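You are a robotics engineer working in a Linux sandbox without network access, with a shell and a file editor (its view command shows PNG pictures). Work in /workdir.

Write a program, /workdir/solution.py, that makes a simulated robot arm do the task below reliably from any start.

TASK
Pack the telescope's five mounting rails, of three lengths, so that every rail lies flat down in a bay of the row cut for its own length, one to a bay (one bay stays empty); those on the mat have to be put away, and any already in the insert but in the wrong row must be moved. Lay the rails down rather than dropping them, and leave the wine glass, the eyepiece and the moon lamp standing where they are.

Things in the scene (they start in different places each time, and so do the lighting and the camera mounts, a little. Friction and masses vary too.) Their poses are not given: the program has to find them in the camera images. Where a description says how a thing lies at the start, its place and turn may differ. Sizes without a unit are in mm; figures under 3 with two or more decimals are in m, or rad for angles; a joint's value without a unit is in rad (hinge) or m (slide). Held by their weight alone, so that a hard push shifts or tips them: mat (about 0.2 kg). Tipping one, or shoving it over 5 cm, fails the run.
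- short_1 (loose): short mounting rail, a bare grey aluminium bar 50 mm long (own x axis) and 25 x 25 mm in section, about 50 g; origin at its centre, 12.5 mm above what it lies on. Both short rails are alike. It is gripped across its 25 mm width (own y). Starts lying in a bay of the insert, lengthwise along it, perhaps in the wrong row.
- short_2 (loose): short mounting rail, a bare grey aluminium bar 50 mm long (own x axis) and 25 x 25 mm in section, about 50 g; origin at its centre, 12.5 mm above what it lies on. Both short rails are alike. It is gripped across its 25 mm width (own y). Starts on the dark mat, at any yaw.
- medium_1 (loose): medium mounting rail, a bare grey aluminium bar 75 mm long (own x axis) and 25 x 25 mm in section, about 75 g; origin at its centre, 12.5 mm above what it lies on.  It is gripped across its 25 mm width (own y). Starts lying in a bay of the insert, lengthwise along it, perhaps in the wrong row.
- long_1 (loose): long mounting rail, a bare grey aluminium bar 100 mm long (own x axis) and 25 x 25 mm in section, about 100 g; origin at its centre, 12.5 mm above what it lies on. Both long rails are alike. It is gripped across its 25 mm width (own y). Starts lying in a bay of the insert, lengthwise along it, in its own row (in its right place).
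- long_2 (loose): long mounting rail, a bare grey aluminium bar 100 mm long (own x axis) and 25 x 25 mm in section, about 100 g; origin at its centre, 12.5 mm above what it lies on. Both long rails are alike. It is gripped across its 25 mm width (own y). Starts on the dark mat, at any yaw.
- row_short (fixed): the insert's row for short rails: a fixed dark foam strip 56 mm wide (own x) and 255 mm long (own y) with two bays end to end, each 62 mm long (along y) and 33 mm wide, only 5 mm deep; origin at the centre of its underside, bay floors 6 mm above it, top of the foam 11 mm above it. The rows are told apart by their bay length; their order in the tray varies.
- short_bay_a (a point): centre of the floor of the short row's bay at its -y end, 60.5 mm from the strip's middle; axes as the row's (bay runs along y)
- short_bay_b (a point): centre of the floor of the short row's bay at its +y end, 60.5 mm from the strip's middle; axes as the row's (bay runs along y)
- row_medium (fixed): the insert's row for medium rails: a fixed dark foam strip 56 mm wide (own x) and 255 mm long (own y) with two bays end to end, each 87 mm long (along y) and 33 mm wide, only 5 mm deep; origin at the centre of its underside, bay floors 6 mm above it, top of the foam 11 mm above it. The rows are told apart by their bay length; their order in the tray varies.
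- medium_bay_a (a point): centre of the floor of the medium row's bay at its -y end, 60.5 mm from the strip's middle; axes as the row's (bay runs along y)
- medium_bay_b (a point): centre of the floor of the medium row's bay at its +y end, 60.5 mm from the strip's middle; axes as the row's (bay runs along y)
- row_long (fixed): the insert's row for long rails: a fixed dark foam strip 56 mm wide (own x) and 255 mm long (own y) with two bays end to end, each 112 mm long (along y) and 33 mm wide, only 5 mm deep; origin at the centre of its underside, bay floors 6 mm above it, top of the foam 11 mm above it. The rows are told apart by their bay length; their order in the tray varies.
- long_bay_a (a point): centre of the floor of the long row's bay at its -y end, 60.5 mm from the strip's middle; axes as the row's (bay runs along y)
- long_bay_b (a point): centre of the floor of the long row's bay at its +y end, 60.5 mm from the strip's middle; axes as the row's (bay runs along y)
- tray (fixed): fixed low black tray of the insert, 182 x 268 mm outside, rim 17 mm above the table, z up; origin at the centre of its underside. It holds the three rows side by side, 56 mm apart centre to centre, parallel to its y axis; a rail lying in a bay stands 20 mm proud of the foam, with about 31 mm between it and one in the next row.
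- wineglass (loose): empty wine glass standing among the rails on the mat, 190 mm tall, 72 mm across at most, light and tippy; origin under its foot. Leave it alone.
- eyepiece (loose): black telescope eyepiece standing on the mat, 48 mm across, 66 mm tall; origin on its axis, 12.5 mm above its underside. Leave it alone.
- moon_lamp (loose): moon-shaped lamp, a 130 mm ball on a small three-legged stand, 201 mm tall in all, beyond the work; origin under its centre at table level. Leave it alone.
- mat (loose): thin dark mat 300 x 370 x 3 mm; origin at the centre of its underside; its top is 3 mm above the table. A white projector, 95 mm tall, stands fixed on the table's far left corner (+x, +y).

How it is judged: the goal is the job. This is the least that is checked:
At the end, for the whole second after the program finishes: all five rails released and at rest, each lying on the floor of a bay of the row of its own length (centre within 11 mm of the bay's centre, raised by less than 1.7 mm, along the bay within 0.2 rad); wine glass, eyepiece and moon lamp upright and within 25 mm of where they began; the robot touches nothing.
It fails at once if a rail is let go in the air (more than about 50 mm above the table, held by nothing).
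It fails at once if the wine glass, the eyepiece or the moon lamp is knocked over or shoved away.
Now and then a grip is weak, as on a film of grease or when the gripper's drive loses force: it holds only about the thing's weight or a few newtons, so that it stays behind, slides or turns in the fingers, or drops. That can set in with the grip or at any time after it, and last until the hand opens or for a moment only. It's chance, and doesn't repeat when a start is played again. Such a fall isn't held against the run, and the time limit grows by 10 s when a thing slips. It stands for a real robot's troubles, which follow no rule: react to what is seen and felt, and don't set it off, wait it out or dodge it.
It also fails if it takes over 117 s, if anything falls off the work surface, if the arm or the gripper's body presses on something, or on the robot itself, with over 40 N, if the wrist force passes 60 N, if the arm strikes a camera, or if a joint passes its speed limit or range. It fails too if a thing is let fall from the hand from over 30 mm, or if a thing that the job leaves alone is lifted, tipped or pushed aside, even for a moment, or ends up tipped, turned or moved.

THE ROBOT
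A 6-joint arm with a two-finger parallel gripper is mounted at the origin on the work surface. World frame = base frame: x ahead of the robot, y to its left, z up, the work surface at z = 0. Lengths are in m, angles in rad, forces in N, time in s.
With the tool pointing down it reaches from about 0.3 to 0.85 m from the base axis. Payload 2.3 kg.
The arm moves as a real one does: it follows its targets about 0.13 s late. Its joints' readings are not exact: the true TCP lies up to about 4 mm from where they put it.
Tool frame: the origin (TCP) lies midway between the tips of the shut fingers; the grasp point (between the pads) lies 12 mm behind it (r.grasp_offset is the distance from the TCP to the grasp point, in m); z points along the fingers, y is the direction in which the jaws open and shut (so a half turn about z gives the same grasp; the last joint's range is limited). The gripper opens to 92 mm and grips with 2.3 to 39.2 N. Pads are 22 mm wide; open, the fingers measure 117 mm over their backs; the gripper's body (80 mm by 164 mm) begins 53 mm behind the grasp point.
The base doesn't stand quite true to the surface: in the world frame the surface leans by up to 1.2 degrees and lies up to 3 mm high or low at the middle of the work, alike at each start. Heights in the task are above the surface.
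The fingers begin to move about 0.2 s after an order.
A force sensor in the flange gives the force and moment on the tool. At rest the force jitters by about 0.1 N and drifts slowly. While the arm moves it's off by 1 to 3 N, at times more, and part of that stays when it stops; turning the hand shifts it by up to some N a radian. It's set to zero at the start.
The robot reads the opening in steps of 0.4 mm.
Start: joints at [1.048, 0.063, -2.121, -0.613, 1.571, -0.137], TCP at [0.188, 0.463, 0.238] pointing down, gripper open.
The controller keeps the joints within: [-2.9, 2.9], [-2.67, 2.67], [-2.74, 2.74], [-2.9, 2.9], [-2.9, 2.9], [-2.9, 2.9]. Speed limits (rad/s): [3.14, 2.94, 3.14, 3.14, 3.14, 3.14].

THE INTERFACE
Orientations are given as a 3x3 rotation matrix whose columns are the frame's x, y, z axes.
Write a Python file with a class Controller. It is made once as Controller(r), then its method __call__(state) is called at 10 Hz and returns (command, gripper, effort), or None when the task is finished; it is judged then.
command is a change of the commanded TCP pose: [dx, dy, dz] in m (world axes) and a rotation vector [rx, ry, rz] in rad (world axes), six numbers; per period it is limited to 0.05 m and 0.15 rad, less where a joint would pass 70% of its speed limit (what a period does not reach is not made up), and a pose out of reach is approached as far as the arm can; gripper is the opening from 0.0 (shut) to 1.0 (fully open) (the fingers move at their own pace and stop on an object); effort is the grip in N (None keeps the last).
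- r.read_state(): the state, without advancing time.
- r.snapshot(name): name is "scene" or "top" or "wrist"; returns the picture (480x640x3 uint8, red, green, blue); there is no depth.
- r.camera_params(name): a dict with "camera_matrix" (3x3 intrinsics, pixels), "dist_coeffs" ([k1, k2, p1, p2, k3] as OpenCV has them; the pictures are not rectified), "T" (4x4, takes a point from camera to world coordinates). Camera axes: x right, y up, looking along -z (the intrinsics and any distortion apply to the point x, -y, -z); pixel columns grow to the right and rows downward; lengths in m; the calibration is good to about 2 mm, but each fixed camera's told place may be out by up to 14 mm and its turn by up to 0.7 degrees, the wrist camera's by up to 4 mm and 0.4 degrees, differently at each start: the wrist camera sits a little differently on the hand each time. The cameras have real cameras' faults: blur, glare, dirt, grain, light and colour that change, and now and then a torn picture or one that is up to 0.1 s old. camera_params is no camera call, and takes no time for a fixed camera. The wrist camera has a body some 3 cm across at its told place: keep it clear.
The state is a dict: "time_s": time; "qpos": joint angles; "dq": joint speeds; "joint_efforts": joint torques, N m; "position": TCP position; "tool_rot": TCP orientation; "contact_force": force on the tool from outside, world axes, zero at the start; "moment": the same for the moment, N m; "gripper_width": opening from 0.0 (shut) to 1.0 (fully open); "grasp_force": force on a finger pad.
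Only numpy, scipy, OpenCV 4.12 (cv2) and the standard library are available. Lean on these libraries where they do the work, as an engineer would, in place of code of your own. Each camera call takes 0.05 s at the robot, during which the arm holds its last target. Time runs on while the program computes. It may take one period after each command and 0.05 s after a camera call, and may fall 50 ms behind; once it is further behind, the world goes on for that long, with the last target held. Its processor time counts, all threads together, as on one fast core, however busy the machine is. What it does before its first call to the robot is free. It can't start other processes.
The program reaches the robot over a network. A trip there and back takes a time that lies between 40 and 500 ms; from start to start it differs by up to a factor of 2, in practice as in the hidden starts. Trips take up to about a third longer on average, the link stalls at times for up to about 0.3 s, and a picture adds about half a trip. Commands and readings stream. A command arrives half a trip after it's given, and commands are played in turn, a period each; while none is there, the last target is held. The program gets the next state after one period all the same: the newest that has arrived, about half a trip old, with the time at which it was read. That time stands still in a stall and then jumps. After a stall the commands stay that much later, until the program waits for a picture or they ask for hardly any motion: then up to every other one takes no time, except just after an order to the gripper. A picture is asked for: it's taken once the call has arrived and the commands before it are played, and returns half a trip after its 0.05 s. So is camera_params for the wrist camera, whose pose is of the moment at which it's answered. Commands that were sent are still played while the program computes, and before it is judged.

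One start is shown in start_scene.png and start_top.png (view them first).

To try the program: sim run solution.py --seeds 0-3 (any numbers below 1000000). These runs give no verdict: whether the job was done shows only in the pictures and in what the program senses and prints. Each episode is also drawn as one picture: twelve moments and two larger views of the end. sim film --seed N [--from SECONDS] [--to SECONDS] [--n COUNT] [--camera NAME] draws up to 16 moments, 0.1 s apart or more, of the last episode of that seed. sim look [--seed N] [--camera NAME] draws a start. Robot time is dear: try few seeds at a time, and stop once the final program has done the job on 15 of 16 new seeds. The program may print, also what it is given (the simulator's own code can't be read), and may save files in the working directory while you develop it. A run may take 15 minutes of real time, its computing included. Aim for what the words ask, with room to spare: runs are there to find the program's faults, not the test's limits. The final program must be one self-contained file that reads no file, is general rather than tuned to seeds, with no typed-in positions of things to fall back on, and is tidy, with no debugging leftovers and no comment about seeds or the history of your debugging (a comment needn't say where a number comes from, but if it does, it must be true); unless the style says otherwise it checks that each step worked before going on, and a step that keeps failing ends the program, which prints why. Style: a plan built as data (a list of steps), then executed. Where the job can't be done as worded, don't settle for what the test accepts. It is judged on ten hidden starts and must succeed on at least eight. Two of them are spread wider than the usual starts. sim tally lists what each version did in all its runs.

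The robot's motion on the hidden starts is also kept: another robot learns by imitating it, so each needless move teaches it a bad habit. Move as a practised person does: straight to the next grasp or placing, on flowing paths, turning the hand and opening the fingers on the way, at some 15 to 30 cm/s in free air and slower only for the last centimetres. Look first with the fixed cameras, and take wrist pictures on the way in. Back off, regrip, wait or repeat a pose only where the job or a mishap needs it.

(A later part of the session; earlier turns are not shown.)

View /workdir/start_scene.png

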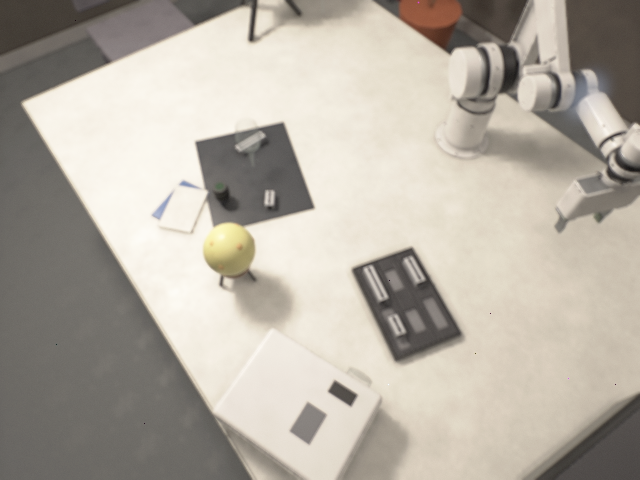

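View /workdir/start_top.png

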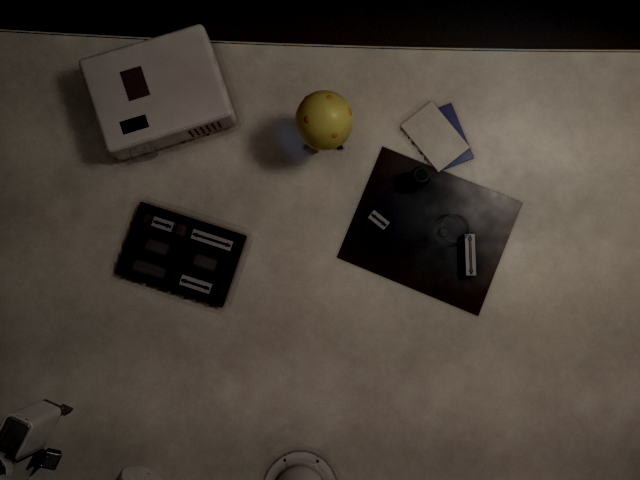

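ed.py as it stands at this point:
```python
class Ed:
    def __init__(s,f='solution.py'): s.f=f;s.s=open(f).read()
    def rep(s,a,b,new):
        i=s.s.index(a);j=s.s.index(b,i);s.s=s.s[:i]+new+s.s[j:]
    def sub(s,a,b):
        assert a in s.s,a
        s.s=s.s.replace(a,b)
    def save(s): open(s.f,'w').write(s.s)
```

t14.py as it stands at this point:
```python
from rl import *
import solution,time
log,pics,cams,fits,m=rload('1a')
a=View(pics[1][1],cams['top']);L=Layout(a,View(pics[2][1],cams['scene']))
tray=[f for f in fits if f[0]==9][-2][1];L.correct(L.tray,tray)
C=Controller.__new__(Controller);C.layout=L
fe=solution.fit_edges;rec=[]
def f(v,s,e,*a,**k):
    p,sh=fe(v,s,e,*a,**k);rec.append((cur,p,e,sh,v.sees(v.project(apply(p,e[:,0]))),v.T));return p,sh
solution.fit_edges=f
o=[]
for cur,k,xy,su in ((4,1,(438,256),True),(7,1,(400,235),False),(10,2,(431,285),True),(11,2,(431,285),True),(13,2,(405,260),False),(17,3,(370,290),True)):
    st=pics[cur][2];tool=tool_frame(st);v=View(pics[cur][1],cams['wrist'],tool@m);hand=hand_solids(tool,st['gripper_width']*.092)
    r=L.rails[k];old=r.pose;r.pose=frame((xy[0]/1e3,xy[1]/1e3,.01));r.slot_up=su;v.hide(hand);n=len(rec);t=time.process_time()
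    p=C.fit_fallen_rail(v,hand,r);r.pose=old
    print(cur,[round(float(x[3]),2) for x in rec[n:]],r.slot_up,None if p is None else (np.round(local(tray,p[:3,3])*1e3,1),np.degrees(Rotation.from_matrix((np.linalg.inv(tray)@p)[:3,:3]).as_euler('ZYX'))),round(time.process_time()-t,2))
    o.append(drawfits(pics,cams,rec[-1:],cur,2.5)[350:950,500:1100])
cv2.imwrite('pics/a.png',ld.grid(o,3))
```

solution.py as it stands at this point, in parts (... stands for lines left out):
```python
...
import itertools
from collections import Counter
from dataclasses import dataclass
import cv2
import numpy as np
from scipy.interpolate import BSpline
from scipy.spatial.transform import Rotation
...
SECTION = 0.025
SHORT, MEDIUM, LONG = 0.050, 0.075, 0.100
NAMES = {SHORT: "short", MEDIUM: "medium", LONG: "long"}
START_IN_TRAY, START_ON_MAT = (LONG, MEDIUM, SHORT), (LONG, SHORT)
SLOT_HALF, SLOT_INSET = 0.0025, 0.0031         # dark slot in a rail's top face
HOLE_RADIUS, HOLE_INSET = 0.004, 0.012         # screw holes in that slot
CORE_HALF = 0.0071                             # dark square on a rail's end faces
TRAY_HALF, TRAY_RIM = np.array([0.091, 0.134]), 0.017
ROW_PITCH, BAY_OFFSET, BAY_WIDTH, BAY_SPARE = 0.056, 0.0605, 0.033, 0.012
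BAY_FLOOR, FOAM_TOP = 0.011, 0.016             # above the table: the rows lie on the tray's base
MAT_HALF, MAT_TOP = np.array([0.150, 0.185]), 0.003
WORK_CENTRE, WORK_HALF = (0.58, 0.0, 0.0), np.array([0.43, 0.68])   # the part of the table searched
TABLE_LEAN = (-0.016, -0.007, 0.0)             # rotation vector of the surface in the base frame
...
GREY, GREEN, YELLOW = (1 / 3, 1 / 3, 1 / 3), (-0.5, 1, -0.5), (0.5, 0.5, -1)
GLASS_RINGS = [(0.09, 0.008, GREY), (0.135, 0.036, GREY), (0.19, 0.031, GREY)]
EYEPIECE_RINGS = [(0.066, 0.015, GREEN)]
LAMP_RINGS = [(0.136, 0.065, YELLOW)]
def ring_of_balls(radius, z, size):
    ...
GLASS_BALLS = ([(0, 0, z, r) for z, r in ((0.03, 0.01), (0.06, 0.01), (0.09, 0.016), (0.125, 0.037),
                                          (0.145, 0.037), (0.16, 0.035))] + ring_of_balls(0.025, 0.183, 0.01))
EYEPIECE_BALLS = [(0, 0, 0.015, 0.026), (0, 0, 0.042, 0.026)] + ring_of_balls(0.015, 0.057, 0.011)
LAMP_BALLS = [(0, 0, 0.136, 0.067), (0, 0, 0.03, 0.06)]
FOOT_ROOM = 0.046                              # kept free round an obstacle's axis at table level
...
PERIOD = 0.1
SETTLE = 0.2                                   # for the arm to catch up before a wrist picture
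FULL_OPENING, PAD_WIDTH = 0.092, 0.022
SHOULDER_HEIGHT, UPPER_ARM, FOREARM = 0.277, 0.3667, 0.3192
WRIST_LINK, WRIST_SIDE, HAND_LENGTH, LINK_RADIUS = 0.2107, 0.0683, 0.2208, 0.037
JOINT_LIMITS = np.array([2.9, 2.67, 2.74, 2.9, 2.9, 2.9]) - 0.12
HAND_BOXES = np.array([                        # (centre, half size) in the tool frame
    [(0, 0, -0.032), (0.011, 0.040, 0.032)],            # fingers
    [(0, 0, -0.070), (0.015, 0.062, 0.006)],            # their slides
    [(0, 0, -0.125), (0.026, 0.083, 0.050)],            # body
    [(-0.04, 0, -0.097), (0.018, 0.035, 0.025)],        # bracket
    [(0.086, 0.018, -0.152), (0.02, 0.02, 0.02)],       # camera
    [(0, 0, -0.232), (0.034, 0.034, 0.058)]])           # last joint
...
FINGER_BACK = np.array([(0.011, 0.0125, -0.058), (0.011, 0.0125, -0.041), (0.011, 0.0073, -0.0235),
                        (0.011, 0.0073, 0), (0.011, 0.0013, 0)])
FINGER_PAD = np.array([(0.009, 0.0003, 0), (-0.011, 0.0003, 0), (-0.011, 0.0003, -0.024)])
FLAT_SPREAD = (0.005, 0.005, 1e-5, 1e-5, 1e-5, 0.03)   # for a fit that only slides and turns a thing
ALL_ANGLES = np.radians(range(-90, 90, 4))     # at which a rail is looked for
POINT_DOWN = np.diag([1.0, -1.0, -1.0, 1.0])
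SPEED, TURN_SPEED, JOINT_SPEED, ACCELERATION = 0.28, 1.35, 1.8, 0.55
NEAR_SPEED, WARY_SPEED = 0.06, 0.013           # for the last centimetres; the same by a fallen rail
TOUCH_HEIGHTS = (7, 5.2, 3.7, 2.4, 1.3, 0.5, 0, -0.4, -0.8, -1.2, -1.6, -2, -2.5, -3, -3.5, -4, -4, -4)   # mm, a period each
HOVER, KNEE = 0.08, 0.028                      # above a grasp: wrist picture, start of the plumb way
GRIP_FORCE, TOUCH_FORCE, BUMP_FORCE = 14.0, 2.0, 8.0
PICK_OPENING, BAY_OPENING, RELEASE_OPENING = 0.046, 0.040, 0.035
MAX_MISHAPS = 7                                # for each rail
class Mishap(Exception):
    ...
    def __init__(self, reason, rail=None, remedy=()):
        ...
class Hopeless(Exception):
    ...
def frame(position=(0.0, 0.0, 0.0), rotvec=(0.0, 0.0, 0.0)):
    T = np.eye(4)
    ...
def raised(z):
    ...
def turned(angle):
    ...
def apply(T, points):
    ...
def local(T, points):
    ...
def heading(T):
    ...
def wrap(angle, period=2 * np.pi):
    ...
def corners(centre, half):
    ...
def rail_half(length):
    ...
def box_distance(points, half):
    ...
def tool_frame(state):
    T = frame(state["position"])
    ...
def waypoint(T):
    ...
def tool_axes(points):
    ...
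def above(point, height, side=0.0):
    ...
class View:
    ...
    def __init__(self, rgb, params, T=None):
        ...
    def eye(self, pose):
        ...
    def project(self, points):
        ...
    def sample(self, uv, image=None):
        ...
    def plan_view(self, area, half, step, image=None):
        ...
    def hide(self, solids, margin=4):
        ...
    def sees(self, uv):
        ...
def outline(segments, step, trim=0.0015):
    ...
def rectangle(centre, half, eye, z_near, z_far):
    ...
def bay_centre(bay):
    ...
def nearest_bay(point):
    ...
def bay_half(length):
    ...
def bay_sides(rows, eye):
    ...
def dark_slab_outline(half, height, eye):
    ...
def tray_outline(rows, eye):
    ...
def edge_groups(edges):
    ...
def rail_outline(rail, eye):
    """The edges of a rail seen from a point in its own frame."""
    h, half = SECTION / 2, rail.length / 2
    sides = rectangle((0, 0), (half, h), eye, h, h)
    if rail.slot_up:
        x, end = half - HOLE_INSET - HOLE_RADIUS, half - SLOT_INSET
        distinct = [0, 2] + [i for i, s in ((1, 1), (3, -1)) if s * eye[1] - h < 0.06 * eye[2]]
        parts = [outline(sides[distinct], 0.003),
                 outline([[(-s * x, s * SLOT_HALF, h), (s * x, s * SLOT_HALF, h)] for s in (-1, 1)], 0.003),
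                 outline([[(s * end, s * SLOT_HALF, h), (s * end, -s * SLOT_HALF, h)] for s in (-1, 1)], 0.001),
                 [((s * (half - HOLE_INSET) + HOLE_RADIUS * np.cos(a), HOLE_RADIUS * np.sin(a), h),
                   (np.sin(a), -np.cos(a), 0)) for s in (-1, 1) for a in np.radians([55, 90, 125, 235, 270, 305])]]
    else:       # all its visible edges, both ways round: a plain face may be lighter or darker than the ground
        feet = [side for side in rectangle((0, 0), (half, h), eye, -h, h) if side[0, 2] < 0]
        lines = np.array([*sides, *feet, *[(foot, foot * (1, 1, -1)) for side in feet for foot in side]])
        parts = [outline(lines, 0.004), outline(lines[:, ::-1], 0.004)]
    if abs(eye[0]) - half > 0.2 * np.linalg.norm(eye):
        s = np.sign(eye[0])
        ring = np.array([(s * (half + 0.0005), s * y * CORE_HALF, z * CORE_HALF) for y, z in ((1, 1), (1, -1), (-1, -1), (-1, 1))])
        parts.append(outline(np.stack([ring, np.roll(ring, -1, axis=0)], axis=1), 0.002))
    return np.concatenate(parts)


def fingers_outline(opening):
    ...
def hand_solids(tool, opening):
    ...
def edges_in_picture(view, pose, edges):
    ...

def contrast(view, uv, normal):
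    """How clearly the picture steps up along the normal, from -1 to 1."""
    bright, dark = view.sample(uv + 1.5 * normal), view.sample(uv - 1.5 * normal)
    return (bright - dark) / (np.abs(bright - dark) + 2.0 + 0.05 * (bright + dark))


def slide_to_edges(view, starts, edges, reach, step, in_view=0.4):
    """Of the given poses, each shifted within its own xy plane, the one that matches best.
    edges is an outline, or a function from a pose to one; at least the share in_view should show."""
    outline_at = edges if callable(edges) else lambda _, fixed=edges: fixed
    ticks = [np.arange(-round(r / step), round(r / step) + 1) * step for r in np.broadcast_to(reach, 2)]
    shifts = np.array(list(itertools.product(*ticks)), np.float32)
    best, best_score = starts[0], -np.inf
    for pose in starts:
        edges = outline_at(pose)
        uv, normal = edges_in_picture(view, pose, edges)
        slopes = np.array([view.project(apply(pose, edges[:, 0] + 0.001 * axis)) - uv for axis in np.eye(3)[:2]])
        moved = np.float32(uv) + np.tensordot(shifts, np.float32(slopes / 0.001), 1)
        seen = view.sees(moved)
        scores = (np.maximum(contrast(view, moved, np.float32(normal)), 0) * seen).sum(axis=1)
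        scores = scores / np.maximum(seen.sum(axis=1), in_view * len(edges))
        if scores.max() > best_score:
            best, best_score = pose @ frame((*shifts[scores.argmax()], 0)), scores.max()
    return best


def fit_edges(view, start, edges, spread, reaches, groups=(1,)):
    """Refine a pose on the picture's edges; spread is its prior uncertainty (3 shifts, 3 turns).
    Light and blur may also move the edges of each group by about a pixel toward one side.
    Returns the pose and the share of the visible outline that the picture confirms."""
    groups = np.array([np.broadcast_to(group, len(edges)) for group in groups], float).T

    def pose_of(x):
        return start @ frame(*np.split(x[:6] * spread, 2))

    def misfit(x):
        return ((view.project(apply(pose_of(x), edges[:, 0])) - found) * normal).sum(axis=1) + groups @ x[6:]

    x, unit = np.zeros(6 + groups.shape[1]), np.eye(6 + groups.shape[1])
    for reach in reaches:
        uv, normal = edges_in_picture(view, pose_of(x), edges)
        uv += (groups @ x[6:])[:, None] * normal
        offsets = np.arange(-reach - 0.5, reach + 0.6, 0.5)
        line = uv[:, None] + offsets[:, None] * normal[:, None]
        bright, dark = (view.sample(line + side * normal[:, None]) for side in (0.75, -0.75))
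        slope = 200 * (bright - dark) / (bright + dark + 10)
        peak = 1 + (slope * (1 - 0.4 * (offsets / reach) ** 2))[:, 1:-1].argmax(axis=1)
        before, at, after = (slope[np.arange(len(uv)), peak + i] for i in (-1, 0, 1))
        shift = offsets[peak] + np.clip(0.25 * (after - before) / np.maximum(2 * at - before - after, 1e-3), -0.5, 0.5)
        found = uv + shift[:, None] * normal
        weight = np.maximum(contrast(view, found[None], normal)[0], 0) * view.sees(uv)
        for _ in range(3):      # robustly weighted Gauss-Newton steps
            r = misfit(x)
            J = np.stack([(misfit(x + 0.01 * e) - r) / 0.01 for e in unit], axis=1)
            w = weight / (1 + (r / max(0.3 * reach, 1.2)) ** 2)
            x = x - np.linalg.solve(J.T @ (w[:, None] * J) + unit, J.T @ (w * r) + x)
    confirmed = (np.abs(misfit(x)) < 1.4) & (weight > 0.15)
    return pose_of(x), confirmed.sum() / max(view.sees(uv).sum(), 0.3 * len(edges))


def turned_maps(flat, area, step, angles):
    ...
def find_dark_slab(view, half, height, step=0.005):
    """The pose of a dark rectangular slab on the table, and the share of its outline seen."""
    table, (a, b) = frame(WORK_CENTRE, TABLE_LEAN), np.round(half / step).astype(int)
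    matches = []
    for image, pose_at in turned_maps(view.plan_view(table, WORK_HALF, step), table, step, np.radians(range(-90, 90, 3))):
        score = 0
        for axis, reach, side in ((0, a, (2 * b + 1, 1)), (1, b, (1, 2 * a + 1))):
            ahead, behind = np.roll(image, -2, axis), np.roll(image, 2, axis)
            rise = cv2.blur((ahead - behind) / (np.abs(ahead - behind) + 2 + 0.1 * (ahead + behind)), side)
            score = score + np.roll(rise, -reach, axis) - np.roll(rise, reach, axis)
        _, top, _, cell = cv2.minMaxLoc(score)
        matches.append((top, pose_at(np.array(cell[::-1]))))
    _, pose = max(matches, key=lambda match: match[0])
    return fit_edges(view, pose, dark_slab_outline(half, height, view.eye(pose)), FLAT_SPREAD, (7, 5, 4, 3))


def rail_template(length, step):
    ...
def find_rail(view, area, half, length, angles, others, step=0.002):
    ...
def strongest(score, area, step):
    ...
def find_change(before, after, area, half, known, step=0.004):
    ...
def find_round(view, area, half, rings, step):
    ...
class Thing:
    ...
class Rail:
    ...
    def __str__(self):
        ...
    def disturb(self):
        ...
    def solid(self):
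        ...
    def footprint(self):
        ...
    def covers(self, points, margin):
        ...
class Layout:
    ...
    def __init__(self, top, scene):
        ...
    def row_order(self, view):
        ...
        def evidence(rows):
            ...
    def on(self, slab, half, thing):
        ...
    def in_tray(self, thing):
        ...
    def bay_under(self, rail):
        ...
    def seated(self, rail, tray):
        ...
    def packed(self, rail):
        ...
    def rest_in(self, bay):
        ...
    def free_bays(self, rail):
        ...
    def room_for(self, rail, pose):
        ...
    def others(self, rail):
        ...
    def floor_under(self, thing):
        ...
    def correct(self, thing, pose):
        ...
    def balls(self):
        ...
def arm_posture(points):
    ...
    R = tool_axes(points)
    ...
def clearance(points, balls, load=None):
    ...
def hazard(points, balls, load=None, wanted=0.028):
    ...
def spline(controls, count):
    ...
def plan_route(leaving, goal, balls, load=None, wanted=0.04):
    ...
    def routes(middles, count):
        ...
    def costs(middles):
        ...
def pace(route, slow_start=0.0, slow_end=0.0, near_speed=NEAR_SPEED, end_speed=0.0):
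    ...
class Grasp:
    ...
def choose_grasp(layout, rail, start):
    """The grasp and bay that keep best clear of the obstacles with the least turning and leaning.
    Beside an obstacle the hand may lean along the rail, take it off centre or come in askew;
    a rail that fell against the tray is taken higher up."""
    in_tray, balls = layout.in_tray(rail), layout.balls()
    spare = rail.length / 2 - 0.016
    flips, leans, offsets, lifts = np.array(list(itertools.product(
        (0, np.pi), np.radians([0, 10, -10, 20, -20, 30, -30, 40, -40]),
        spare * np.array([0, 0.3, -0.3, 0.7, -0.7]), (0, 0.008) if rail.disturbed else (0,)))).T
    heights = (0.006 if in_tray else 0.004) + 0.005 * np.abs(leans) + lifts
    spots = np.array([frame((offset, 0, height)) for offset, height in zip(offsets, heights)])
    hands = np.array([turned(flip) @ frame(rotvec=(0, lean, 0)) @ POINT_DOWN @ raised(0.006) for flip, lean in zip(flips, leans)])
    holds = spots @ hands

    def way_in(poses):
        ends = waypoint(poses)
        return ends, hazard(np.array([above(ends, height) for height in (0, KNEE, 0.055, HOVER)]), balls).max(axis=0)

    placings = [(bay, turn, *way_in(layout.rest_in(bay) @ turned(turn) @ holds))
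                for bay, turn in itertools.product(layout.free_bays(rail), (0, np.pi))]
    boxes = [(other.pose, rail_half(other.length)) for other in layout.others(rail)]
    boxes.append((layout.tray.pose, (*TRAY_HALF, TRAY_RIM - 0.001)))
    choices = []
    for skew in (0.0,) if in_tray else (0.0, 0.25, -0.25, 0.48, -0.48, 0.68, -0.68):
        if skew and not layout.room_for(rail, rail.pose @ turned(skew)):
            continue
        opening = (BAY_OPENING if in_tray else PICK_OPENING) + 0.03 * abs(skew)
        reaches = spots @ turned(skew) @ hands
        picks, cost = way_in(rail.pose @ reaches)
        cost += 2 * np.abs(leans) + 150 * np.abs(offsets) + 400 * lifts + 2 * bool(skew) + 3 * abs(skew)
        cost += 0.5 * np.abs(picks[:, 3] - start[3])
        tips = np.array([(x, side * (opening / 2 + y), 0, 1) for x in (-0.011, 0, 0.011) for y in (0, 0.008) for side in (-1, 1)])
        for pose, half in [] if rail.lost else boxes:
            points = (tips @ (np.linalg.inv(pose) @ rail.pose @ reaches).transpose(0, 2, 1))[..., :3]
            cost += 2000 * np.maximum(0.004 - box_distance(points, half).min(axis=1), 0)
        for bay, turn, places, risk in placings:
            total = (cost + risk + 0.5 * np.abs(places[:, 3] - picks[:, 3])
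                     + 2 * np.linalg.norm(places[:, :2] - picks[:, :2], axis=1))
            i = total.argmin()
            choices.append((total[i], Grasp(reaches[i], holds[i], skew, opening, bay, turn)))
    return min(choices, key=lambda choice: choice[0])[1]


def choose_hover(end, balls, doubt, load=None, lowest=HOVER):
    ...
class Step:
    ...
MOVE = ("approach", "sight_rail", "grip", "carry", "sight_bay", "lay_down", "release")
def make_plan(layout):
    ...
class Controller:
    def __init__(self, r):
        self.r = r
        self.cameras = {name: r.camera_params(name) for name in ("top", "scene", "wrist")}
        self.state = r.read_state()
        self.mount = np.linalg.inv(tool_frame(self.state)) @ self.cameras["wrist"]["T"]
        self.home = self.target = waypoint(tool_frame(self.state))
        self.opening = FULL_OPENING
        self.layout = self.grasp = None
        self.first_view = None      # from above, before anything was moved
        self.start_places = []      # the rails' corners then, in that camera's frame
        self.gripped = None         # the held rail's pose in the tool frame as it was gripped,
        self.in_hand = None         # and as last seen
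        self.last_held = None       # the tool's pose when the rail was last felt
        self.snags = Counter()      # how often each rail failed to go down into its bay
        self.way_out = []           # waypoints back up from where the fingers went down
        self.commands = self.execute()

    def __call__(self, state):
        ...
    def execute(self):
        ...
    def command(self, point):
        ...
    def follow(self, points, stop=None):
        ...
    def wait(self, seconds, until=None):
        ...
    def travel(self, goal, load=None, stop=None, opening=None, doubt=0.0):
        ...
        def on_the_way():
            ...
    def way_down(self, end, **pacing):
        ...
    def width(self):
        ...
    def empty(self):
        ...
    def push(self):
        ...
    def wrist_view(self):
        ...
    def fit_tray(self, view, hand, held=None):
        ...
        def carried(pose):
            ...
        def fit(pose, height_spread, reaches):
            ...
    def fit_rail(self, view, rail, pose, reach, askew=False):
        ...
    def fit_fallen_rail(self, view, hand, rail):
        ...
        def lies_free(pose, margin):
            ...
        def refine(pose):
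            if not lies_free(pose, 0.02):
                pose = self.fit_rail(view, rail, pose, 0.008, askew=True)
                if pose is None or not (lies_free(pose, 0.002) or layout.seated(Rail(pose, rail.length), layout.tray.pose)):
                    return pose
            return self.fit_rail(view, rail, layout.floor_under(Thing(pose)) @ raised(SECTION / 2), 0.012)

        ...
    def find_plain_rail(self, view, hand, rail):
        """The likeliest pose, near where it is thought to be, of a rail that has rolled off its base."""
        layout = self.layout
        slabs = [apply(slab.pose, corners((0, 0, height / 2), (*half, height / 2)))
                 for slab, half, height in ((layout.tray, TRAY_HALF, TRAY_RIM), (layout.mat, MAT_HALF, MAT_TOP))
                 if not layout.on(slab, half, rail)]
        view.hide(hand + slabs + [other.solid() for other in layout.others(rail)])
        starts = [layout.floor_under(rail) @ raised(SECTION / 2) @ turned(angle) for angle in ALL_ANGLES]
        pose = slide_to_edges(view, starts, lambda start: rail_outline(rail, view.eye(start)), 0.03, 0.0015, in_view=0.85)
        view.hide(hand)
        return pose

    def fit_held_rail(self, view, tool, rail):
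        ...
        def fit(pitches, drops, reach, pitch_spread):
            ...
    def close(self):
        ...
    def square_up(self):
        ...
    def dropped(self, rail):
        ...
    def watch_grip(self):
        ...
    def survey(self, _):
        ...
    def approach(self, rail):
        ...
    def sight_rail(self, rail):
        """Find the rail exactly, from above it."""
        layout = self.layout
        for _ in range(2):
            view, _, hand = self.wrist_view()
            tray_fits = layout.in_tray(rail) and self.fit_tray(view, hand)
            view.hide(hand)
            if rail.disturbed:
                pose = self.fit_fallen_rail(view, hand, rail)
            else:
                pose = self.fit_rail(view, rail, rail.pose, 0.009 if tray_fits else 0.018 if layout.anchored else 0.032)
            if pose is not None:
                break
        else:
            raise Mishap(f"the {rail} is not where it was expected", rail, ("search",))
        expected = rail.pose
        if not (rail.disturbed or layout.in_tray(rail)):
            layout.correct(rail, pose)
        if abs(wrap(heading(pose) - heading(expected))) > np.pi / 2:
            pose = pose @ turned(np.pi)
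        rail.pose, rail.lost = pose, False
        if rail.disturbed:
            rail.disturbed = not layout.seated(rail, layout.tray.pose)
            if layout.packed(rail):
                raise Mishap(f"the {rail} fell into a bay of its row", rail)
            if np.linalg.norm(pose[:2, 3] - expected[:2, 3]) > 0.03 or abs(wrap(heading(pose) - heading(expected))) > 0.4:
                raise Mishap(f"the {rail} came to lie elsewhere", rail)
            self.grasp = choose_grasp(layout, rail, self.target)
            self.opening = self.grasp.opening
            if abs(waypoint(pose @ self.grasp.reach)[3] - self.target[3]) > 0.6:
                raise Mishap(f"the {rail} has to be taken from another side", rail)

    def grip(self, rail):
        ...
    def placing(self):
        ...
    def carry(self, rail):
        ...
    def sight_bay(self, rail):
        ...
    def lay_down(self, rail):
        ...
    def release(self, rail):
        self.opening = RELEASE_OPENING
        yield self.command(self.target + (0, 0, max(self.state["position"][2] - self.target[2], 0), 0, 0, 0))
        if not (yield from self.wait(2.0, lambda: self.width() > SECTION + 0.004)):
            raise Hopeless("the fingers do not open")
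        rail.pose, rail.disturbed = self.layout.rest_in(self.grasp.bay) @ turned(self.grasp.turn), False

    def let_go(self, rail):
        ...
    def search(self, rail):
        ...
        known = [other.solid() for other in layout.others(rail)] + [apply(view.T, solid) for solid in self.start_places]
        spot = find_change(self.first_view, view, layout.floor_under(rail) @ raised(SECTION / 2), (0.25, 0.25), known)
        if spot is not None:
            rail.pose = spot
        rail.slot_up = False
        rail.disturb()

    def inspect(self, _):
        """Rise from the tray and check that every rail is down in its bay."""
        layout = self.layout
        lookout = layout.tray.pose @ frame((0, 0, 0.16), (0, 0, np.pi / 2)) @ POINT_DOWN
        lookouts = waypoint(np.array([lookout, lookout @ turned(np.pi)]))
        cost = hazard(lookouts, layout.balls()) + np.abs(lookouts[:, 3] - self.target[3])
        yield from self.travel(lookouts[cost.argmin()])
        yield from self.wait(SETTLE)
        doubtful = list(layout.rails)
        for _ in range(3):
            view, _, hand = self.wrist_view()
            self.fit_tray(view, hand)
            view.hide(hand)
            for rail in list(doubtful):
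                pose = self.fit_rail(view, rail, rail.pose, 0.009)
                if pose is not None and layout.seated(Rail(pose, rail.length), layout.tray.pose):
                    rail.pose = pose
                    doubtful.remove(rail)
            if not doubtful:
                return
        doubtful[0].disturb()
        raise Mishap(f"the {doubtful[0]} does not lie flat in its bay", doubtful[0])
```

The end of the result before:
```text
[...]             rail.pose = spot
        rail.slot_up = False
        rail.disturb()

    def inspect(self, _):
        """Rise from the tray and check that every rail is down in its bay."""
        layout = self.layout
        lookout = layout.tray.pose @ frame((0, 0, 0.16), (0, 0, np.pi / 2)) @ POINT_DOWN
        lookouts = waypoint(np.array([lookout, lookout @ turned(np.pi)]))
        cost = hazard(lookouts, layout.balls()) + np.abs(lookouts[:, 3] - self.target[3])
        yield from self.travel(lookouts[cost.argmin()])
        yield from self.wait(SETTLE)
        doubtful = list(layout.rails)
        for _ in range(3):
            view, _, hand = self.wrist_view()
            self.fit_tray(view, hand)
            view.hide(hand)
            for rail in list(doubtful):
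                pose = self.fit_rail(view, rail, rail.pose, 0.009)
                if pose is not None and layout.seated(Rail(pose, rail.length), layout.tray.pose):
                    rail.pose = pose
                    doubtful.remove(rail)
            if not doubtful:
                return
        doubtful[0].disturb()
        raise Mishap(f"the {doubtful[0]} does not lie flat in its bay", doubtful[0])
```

```bash
cd /workdir && python3 - <<'E'
from ed import Ed
e=Ed()
e.rep("def slide_to_edges","def fit_edges",'''def best_of(matches):
    return max(matches, key=lambda match: match[0])[1]


def best_shift(view, pose, edges, reach, step, in_view=0.4):
    """The (score, pose) that matches best when a pose is shifted within its own xy plane.
    At least the share in_view of the outline should show."""
    ticks = [np.arange(-round(r / step), round(r / step) + 1) * step for r in np.broadcast_to(reach, 2)]
    shifts = np.stack(np.meshgrid(*ticks), axis=-1, dtype=np.float32).reshape(-1, 2)
    uv, normal = edges_in_picture(view, pose, edges)
    slopes = np.array([view.project(apply(pose, edges[:, 0] + 0.001 * axis)) - uv for axis in np.eye(3)[:2]])
    moved = np.float32(uv) + np.tensordot(shifts, np.float32(slopes / 0.001), 1)
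    seen = view.sees(moved)
    scores = (np.maximum(contrast(view, moved, np.float32(normal)), 0) * seen).sum(axis=1)
    scores = scores / np.maximum(seen.sum(axis=1), in_view * len(edges))
    return scores.max(), pose @ frame((*shifts[scores.argmax()], 0))


def slide_to_edges(view, starts, edges, reach, step):
    return best_of(best_shift(view, pose, edges, reach, step) for pose in starts)


''')
e.sub("    _, pose = max(matches, key=lambda match: match[0])\n    return fit_edges","    pose = best_of(matches)\n    return fit_edges")
e.sub('''        pose = slide_to_edges(view, starts, lambda start: rail_outline(rail, view.eye(start)), 0.03, 0.0015, in_view=0.85)
''','''        pose = best_of(best_shift(view, start, rail_outline(rail, view.eye(start)), 0.03, 0.0015, in_view=0.85)
                       for start in starts)
''')
e.sub("            if not lies_free(pose, 0.02):","            if not lies_free(pose, 0.02 if rail.slot_up else 0.005):     # a plain face tells little of its tilt")
e.sub('''        ring = np.array([(s * (half + 0.0005), s * y * CORE_HALF, z * CORE_HALF) for y, z in ((1, 1), (1, -1), (-1, -1), (-1, 1))])
''','''        ring = np.array([(s, s, 1), (s, s, -1), (s, -s, -1), (s, -s, 1)]) * (half + 0.0005, CORE_HALF, CORE_HALF)
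''')
e.sub('''POINT_DOWN @ raised(0.006) for flip, lean in zip(flips, leans)])''','''POINT_DOWN @ raised(0.006)
                      for flip, lean in zip(flips, leans)])''')
e.sub('''        tips = np.array([(x, side * (opening / 2 + y), 0, 1) for x in (-0.011, 0, 0.011) for y in (0, 0.008) for side in (-1, 1)])''',
'''        tips = np.array([(x, side * (opening / 2 + y), 0, 1)
                         for x in (-0.011, 0, 0.011) for y in (0, 0.008) for side in (-1, 1)])''')
# rails once seen lying in their bays need not be looked at again
e.sub('''        self.way_out = []           # waypoints back''','''        self.verified = set()       # the rails seen lying in their bays since the last release
        self.way_out = []           # waypoints back''')
e.sub('''            if layout.packed(rail):
                raise Mishap(f"the {rail} fell into a bay of its row", rail)''','''            if layout.packed(rail):
                self.verified.add(rail)
                raise Mishap(f"the {rail} lies in a bay of its row after all", rail)''')
e.sub('''@ turned(self.grasp.turn), False
''','''@ turned(self.grasp.turn), False
        self.verified.clear()
''')
e.rep("    def inspect","        raise Mishap(f\"the {doubtful[0]} does",'''    def inspect(self, _):
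        """Rise from the tray and check that every rail is down in its bay."""
        layout = self.layout
        doubtful = [rail for rail in layout.rails if rail not in self.verified]
        if not doubtful:
            return
        lookout = layout.tray.pose @ frame((0, 0, 0.16), (0, 0, np.pi / 2)) @ POINT_DOWN
        lookouts = waypoint(np.array([lookout, lookout @ turned(np.pi)]))
        cost = hazard(lookouts, layout.balls()) + np.abs(lookouts[:, 3] - self.target[3])
        yield from self.travel(lookouts[cost.argmin()])
        yield from self.wait(SETTLE)
        for _ in range(3):
            view, _, hand = self.wrist_view()
            self.fit_tray(view, hand)
            view.hide(hand)
            for rail in list(doubtful):
                pose = self.fit_rail(view, rail, rail.pose, 0.009)
                if pose is not None and layout.seated(Rail(pose, rail.length), layout.tray.pose):
                    rail.pose = pose
                    self.verified.add(rail)
                    doubtful.remove(rail)
            if not doubtful:
                return
        doubtful[0].disturb()
''')
e.sub("does not lie flat in its bay","is not seen to lie flat in its bay")
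e.save()
E
python3 t14.py; awk 'length>124{print FILENAME": "FNR": "length}' solution.py; python3 -c "import numpy;print(numpy.__version__)"; cat solution.py devtail.py > dev.py; sim run dev.py --seeds 17-19
```

```text
4 [0.51] True None 0.1
7 [0.54, 0.53] False (array([-117.2,   -0.4,   12.5]), array([82.56,  0.  ,  0.  ])) 1.69
10 [0.83] True (array([-122.5,   27.7,   16.9]), array([  0.78, -18.99,  -1.52])) 0.28
11 [0.86] True (array([-122.3,   28. ,   16.9]), array([  0.84, -18.93,  -1.38])) 0.09
13 [0.75] True (array([-123.7,   29.1,   12.6]), array([ -0.69, -18.02,   1.63])) 0.1
17 [0.67] True (array([-173. ,   50.6,   12.1]), array([14.86,  0.  ,  0.  ])) 0.06
solution.py: 77: 125
2.3.5
seed 17: ran (52.95 s, 1.12 s of it while the program computed)
  peaks (forces smoothed over 0.04 s; joint_speed as a share of its limit): {'wrist_N': 12.94, 'joint_speed': 0.54}
  printed:
      0.1 survey  [0.73, 0.99, 1.0, 1.0, 0.96, 1.0, 1.0, 1.0, 0.95] (0.075, 0.1, 0.05)3
    tag 17394
      0.6 approach medium rail [] skew 0.00 off 0 lean 0 bay (0, 1) gap 211
      4.3 sight_rail medium rail [0.91, 0.96, 0.89, 0.96]  tray [522.8 228.4  -4.4] -0.081   rail [527.4 290.8  18.4]
      4.8 grip medium rail [] inhand [ 0.  -0.   1.2] [0. 0. 0.] w 24.7
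      8.2 sight_bay medium rail [0.89, 0.85, 0.86] inhand [-0.2  0.3  1.2] [-0.  -0.   0.3] w 24.7 tray [522.5 228.4  -4.4] -0.081  
      8.7 lay_down medium rail [] h 0.7 cmd -2.0
     11.2 approach short rail [] skew 0.00 off 0 lean 0 bay (2, -1) gap 193
     12.9 sight_rail short rail [0.77, 0.97, 0.96, 0.75, 0.96]  tray [523.4 227.4  -4. ] -0.079   rail [462.8 172.2  19.8]
     13.4 grip short rail [] inhand [ 0.  -0.   0.5] [0. 0. 0.] w 25.1
     17.1 sight_bay short rail [0.9, 0.88, 0.93, 0.84] inhand [0.6 0.4 0.5] [ 0.  -0.   0.7] w 25.1 tray [523.9 227.2  -4.6] -0.080  
     17.6 lay_down short rail [] h -0.4 cmd -3.5
     20.5 approach short rail [] skew -0.68 off -3 lean -30 bay (2, 1) gap 30
     23.8 sight_rail short rail [1.0]  tray [523.9 227.2  -4.6] -0.080   rail [ 440.5 -228.1   18.8]
     24.3 grip short rail [] inhand [-5.2  0.   0.2] [-0. -0.  0.] w 25.1
     31.6 sight_bay short rail [0.71, 0.71, 0.97, 0.72] inhand [-4.7 -0.2  0.7] [ 1.8 -0.  -2.1] w 25.1 tray [526.  229.6  -4.4] -0.084  
     32.1 lay_down short rail [] h 3.9 cmd -1.2
    34.0 s, lay_down: the short rail met something 4 mm above the floor of the bay
     35.4 sight_bay short rail [0.67, 0.98, 0.73, 0.98, 0.74] inhand [4.8 0.  5.5] [ 1.5 -3.  -1.9] w 25.1 tray [524.5 228.1  -3.6] -0.080  
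     35.9 lay_down short rail [] h 1.8 cmd -1.2
     38.4 approach long rail [] skew 0.00 off 0 lean 0 bay (1, 1) gap 20
     41.1 sight_rail long rail [0.99]  tray [524.5 228.1  -3.6] -0.080   rail [428.6 -28.4  16.6]
     41.7 grip long rail [] inhand [ 0.  -0.  -1.2] [0. 0. 0.] w 25.1
     45.9 sight_bay long rail [0.74, 0.84, 0.96, 0.92, 0.81] inhand [-1.2  0.2 -1.2] [0.  0.  0.3] w 25.1 tray [520.5 230.2  -4.8] -0.079  
     46.5 lay_down long rail [] h 0.9 cmd -2.5
     49.4 inspect  [0.91, 1.0, 0.94, 1.0, 0.98, 0.83, 1.0, 0.94, 1.0, 0.98, 1.0]  tray [521.6 230.3  -3.8] -0.073  
          long rail [ 0.7 -3.1  0.8] -0.2
          medium rail [1.7 1.6 0.5] -0.4
          short rail [ 2.9 -1.1 -0.6] -0.4
          long rail [0.7 1.9 0.3] -0.1
          short rail [ 3.9  1.2 -0.6] -0.2
    All five rails lie in their bays.
    cpu [('approach', 0.62), ('approach', 0.17), ('approach', 0.17)]
seed 18: ran (45.98 s, 0.89 s of it while the program computed)
  peaks (forces smoothed over 0.04 s; joint_speed as a share of its limit): {'wrist_N': 22.13, 'joint_speed': 0.55}
  printed:
      0.2 survey  [0.87, 1.0, 1.0, 1.0, 0.99, 1.0, 1.0, 1.0, 0.97] (0.075, 0.1, 0.05)3
    tag 16714
      0.6 approach medium rail [] skew 0.00 off 0 lean 0 bay (0, 1) gap 271
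      4.2 sight_rail medium rail [0.77, 0.9, 0.77, 0.9]  tray [506.6 279.4  -6. ] -0.250   rail [521.6 345.   16.8]
      4.7 grip medium rail [] inhand [ 0.  -0.   0.5] [0. 0. 0.] w 25.1
      8.1 sight_bay medium rail [0.85, 0.66, 0.68] inhand [-0.2  0.1  0.5] [-0.  -0.   0.1] w 24.7 tray [504.2 279.4  -6. ] -0.249  
      8.6 lay_down medium rail [] h 2.7 cmd -0.8
     10.8 approach short rail [] skew 0.00 off 0 lean 0 bay (2, -1) gap 268
     12.5 sight_rail short rail [0.56, 0.99, 0.92, 0.59, 0.95]  tray [505.1 278.6  -5.6] -0.256   rail [434.8 234.3  18.3]
     13.0 grip short rail [] inhand [ 0.  -0.   0.6] [0. 0. 0.] w 25.1
     16.6 sight_bay short rail [0.79, 0.8, 1.0, 0.81] inhand [ 0.2 -0.1  3.8] [0.  0.  0.5] w 24.7 tray [506.4 278.1  -5.2] -0.246  
     17.0 lay_down short rail [] h -0.5 cmd -3.0
     19.8 approach short rail [] skew 0.00 off 3 lean 30 bay (2, 1) gap 29
     22.4 sight_rail short rail [0.95]  tray [506.4 278.1  -5.2] -0.246   rail [ 468.9 -149.9   18.3]
     22.9 grip short rail [] inhand [3.5 0.  0.1] [ 0. -0. -0.] w 25.1
     27.7 sight_bay short rail [0.79, 0.92, 0.99, 0.93] inhand [ 4.7 -0.1 -0.6] [-0.1 -0.  -0.1] w 25.1 tray [503.8 280.4  -5.6] -0.246  
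     28.2 lay_down short rail [] h -0.7 cmd -3.5
     31.1 approach long rail [] skew 0.00 off 8 lean -20 bay (1, 1) gap 24
     34.1 sight_rail long rail [0.97]  tray [503.8 280.4  -5.6] -0.246   rail [625.7 -62.3  14.4]
     34.7 grip long rail [] inhand [-7.4 -0.   3.4] [0. 0. 0.] w 25.1
     39.4 sight_bay long rail [0.91, 0.71, 0.99, 0.94, 0.71] inhand [-6.9 -0.   3.2] [ 0.  -0.   0.1] w 25.1 tray [505.6 286.5  -6.2] -0.248  
     39.9 lay_down long rail [] h 2.7 cmd -0.8
     42.3 inspect  [0.74, 0.96, 1.0, 0.89, 1.0, 1.0, 0.74, 0.96, 1.0, 0.9, 1.0, 1.0]  tray [505.4 279.7  -5.5] -0.245  
          long rail [-0.4  0.4  0.2] -0.3
          medium rail [0.9 1.  1.2] -0.2
          short rail [ 3.1 -1.6 -2.7] 0.6
          long rail [-0.7  7.7  1.2] -0.0
          short rail [ 0.3  3.5 -0.2] -0.2
    All five rails lie in their bays.
    cpu [('approach', 0.59), ('approach', 0.17)]
seed 19: ran (38.18 s, 0.88 s of it while the program computed)
  peaks (forces smoothed over 0.04 s; joint_speed as a share of its limit): {'wrist_N': 12.62, 'joint_speed': 0.46}
  printed:
      0.2 survey  [0.9, 1.0, 0.99, 1.0, 1.0, 0.98, 0.95, 1.0, 0.96] (0.05, 0.1, 0.075)3
    tag 17153
      0.7 approach short rail [] skew 0.00 off 0 lean 0 bay (0, 1) gap 216
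      4.5 sight_rail short rail [0.83, 0.98, 0.82, 0.98]  tray [546.1 240.3  -7.4] -0.261   rail [561.6 306.3  14.6]
      5.1 grip short rail [] inhand [ 0.  -0.   0.5] [0. 0. 0.] w 25.1
      8.5 sight_bay short rail [0.99, 0.86, 0.86] inhand [-0.9 -0.3  0.5] [-0.  -0.   0.3] w 25.1 tray [546.1 241.1  -7.4] -0.261  
      8.9 lay_down short rail [] h -0.2 cmd -3.0
     11.7 approach short rail [] skew 0.00 off 1 lean 10 bay (0, -1) gap 30
     14.3 sight_rail short rail [0.99]  tray [546.1 241.1  -7.4] -0.261   rail [638.9 -38.3  15.2]
     14.7 grip short rail [] inhand [ 1.   0.  -0.4] [-0. -0.  0.] w 25.1
     18.9 sight_bay short rail [0.76, 0.75, 0.94, 1.0, 0.73] inhand [ 1.  -0.3 -0.4] [ 0.1 -0.   0.5] w 25.1 tray [546.5 241.3  -5.9] -0.265  
     19.4 lay_down short rail [] h 0.8 cmd -2.0
     22.0 approach long rail [] skew 0.00 off 0 lean 0 bay (1, 1) gap 25
     25.6 sight_rail long rail [0.99]  tray [546.5 241.3  -5.9] -0.265   rail [ 596.4 -299.3   20.7]
     26.1 grip long rail [] inhand [ 0.  -0.  -1.3] [0. 0. 0.] w 25.1
     31.7 sight_bay long rail [0.9, 0.78, 0.94, 0.75] inhand [-3.  -0.2 -1.3] [-0. -0.  0.] w 25.1 tray [545.8 245.2  -6.8] -0.262  
     32.2 lay_down long rail [] h 1.5 cmd -1.6
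     34.6 inspect  [0.88, 1.0, 1.0, 0.95, 0.97, 1.0, 0.89, 1.0, 1.0, 0.95, 0.97, 1.0]  tray [546.8 243.8  -5.6] -0.261  
          long rail [-0.1  0.3  0.8] 0.0
          medium rail [-0.1 -0.8  1.3] -0.0
          short rail [ 0.4  1.9 -1.1] 0.1
          long rail [-0.6  2.3 -0.2] -0.1
          short rail [1.1 1.3 1.9] -0.1
    All five rails lie in their bays.
    cpu [('approach', 0.61), ('approach', 0.19)]
seed 17 drawn, picture: /workdir/pics/film_37_17.png
seed 18 drawn, picture: /workdir/pics/film_37_18.png
seed 19 drawn, picture: /workdir/pics/film_37_19.png
3 run
```

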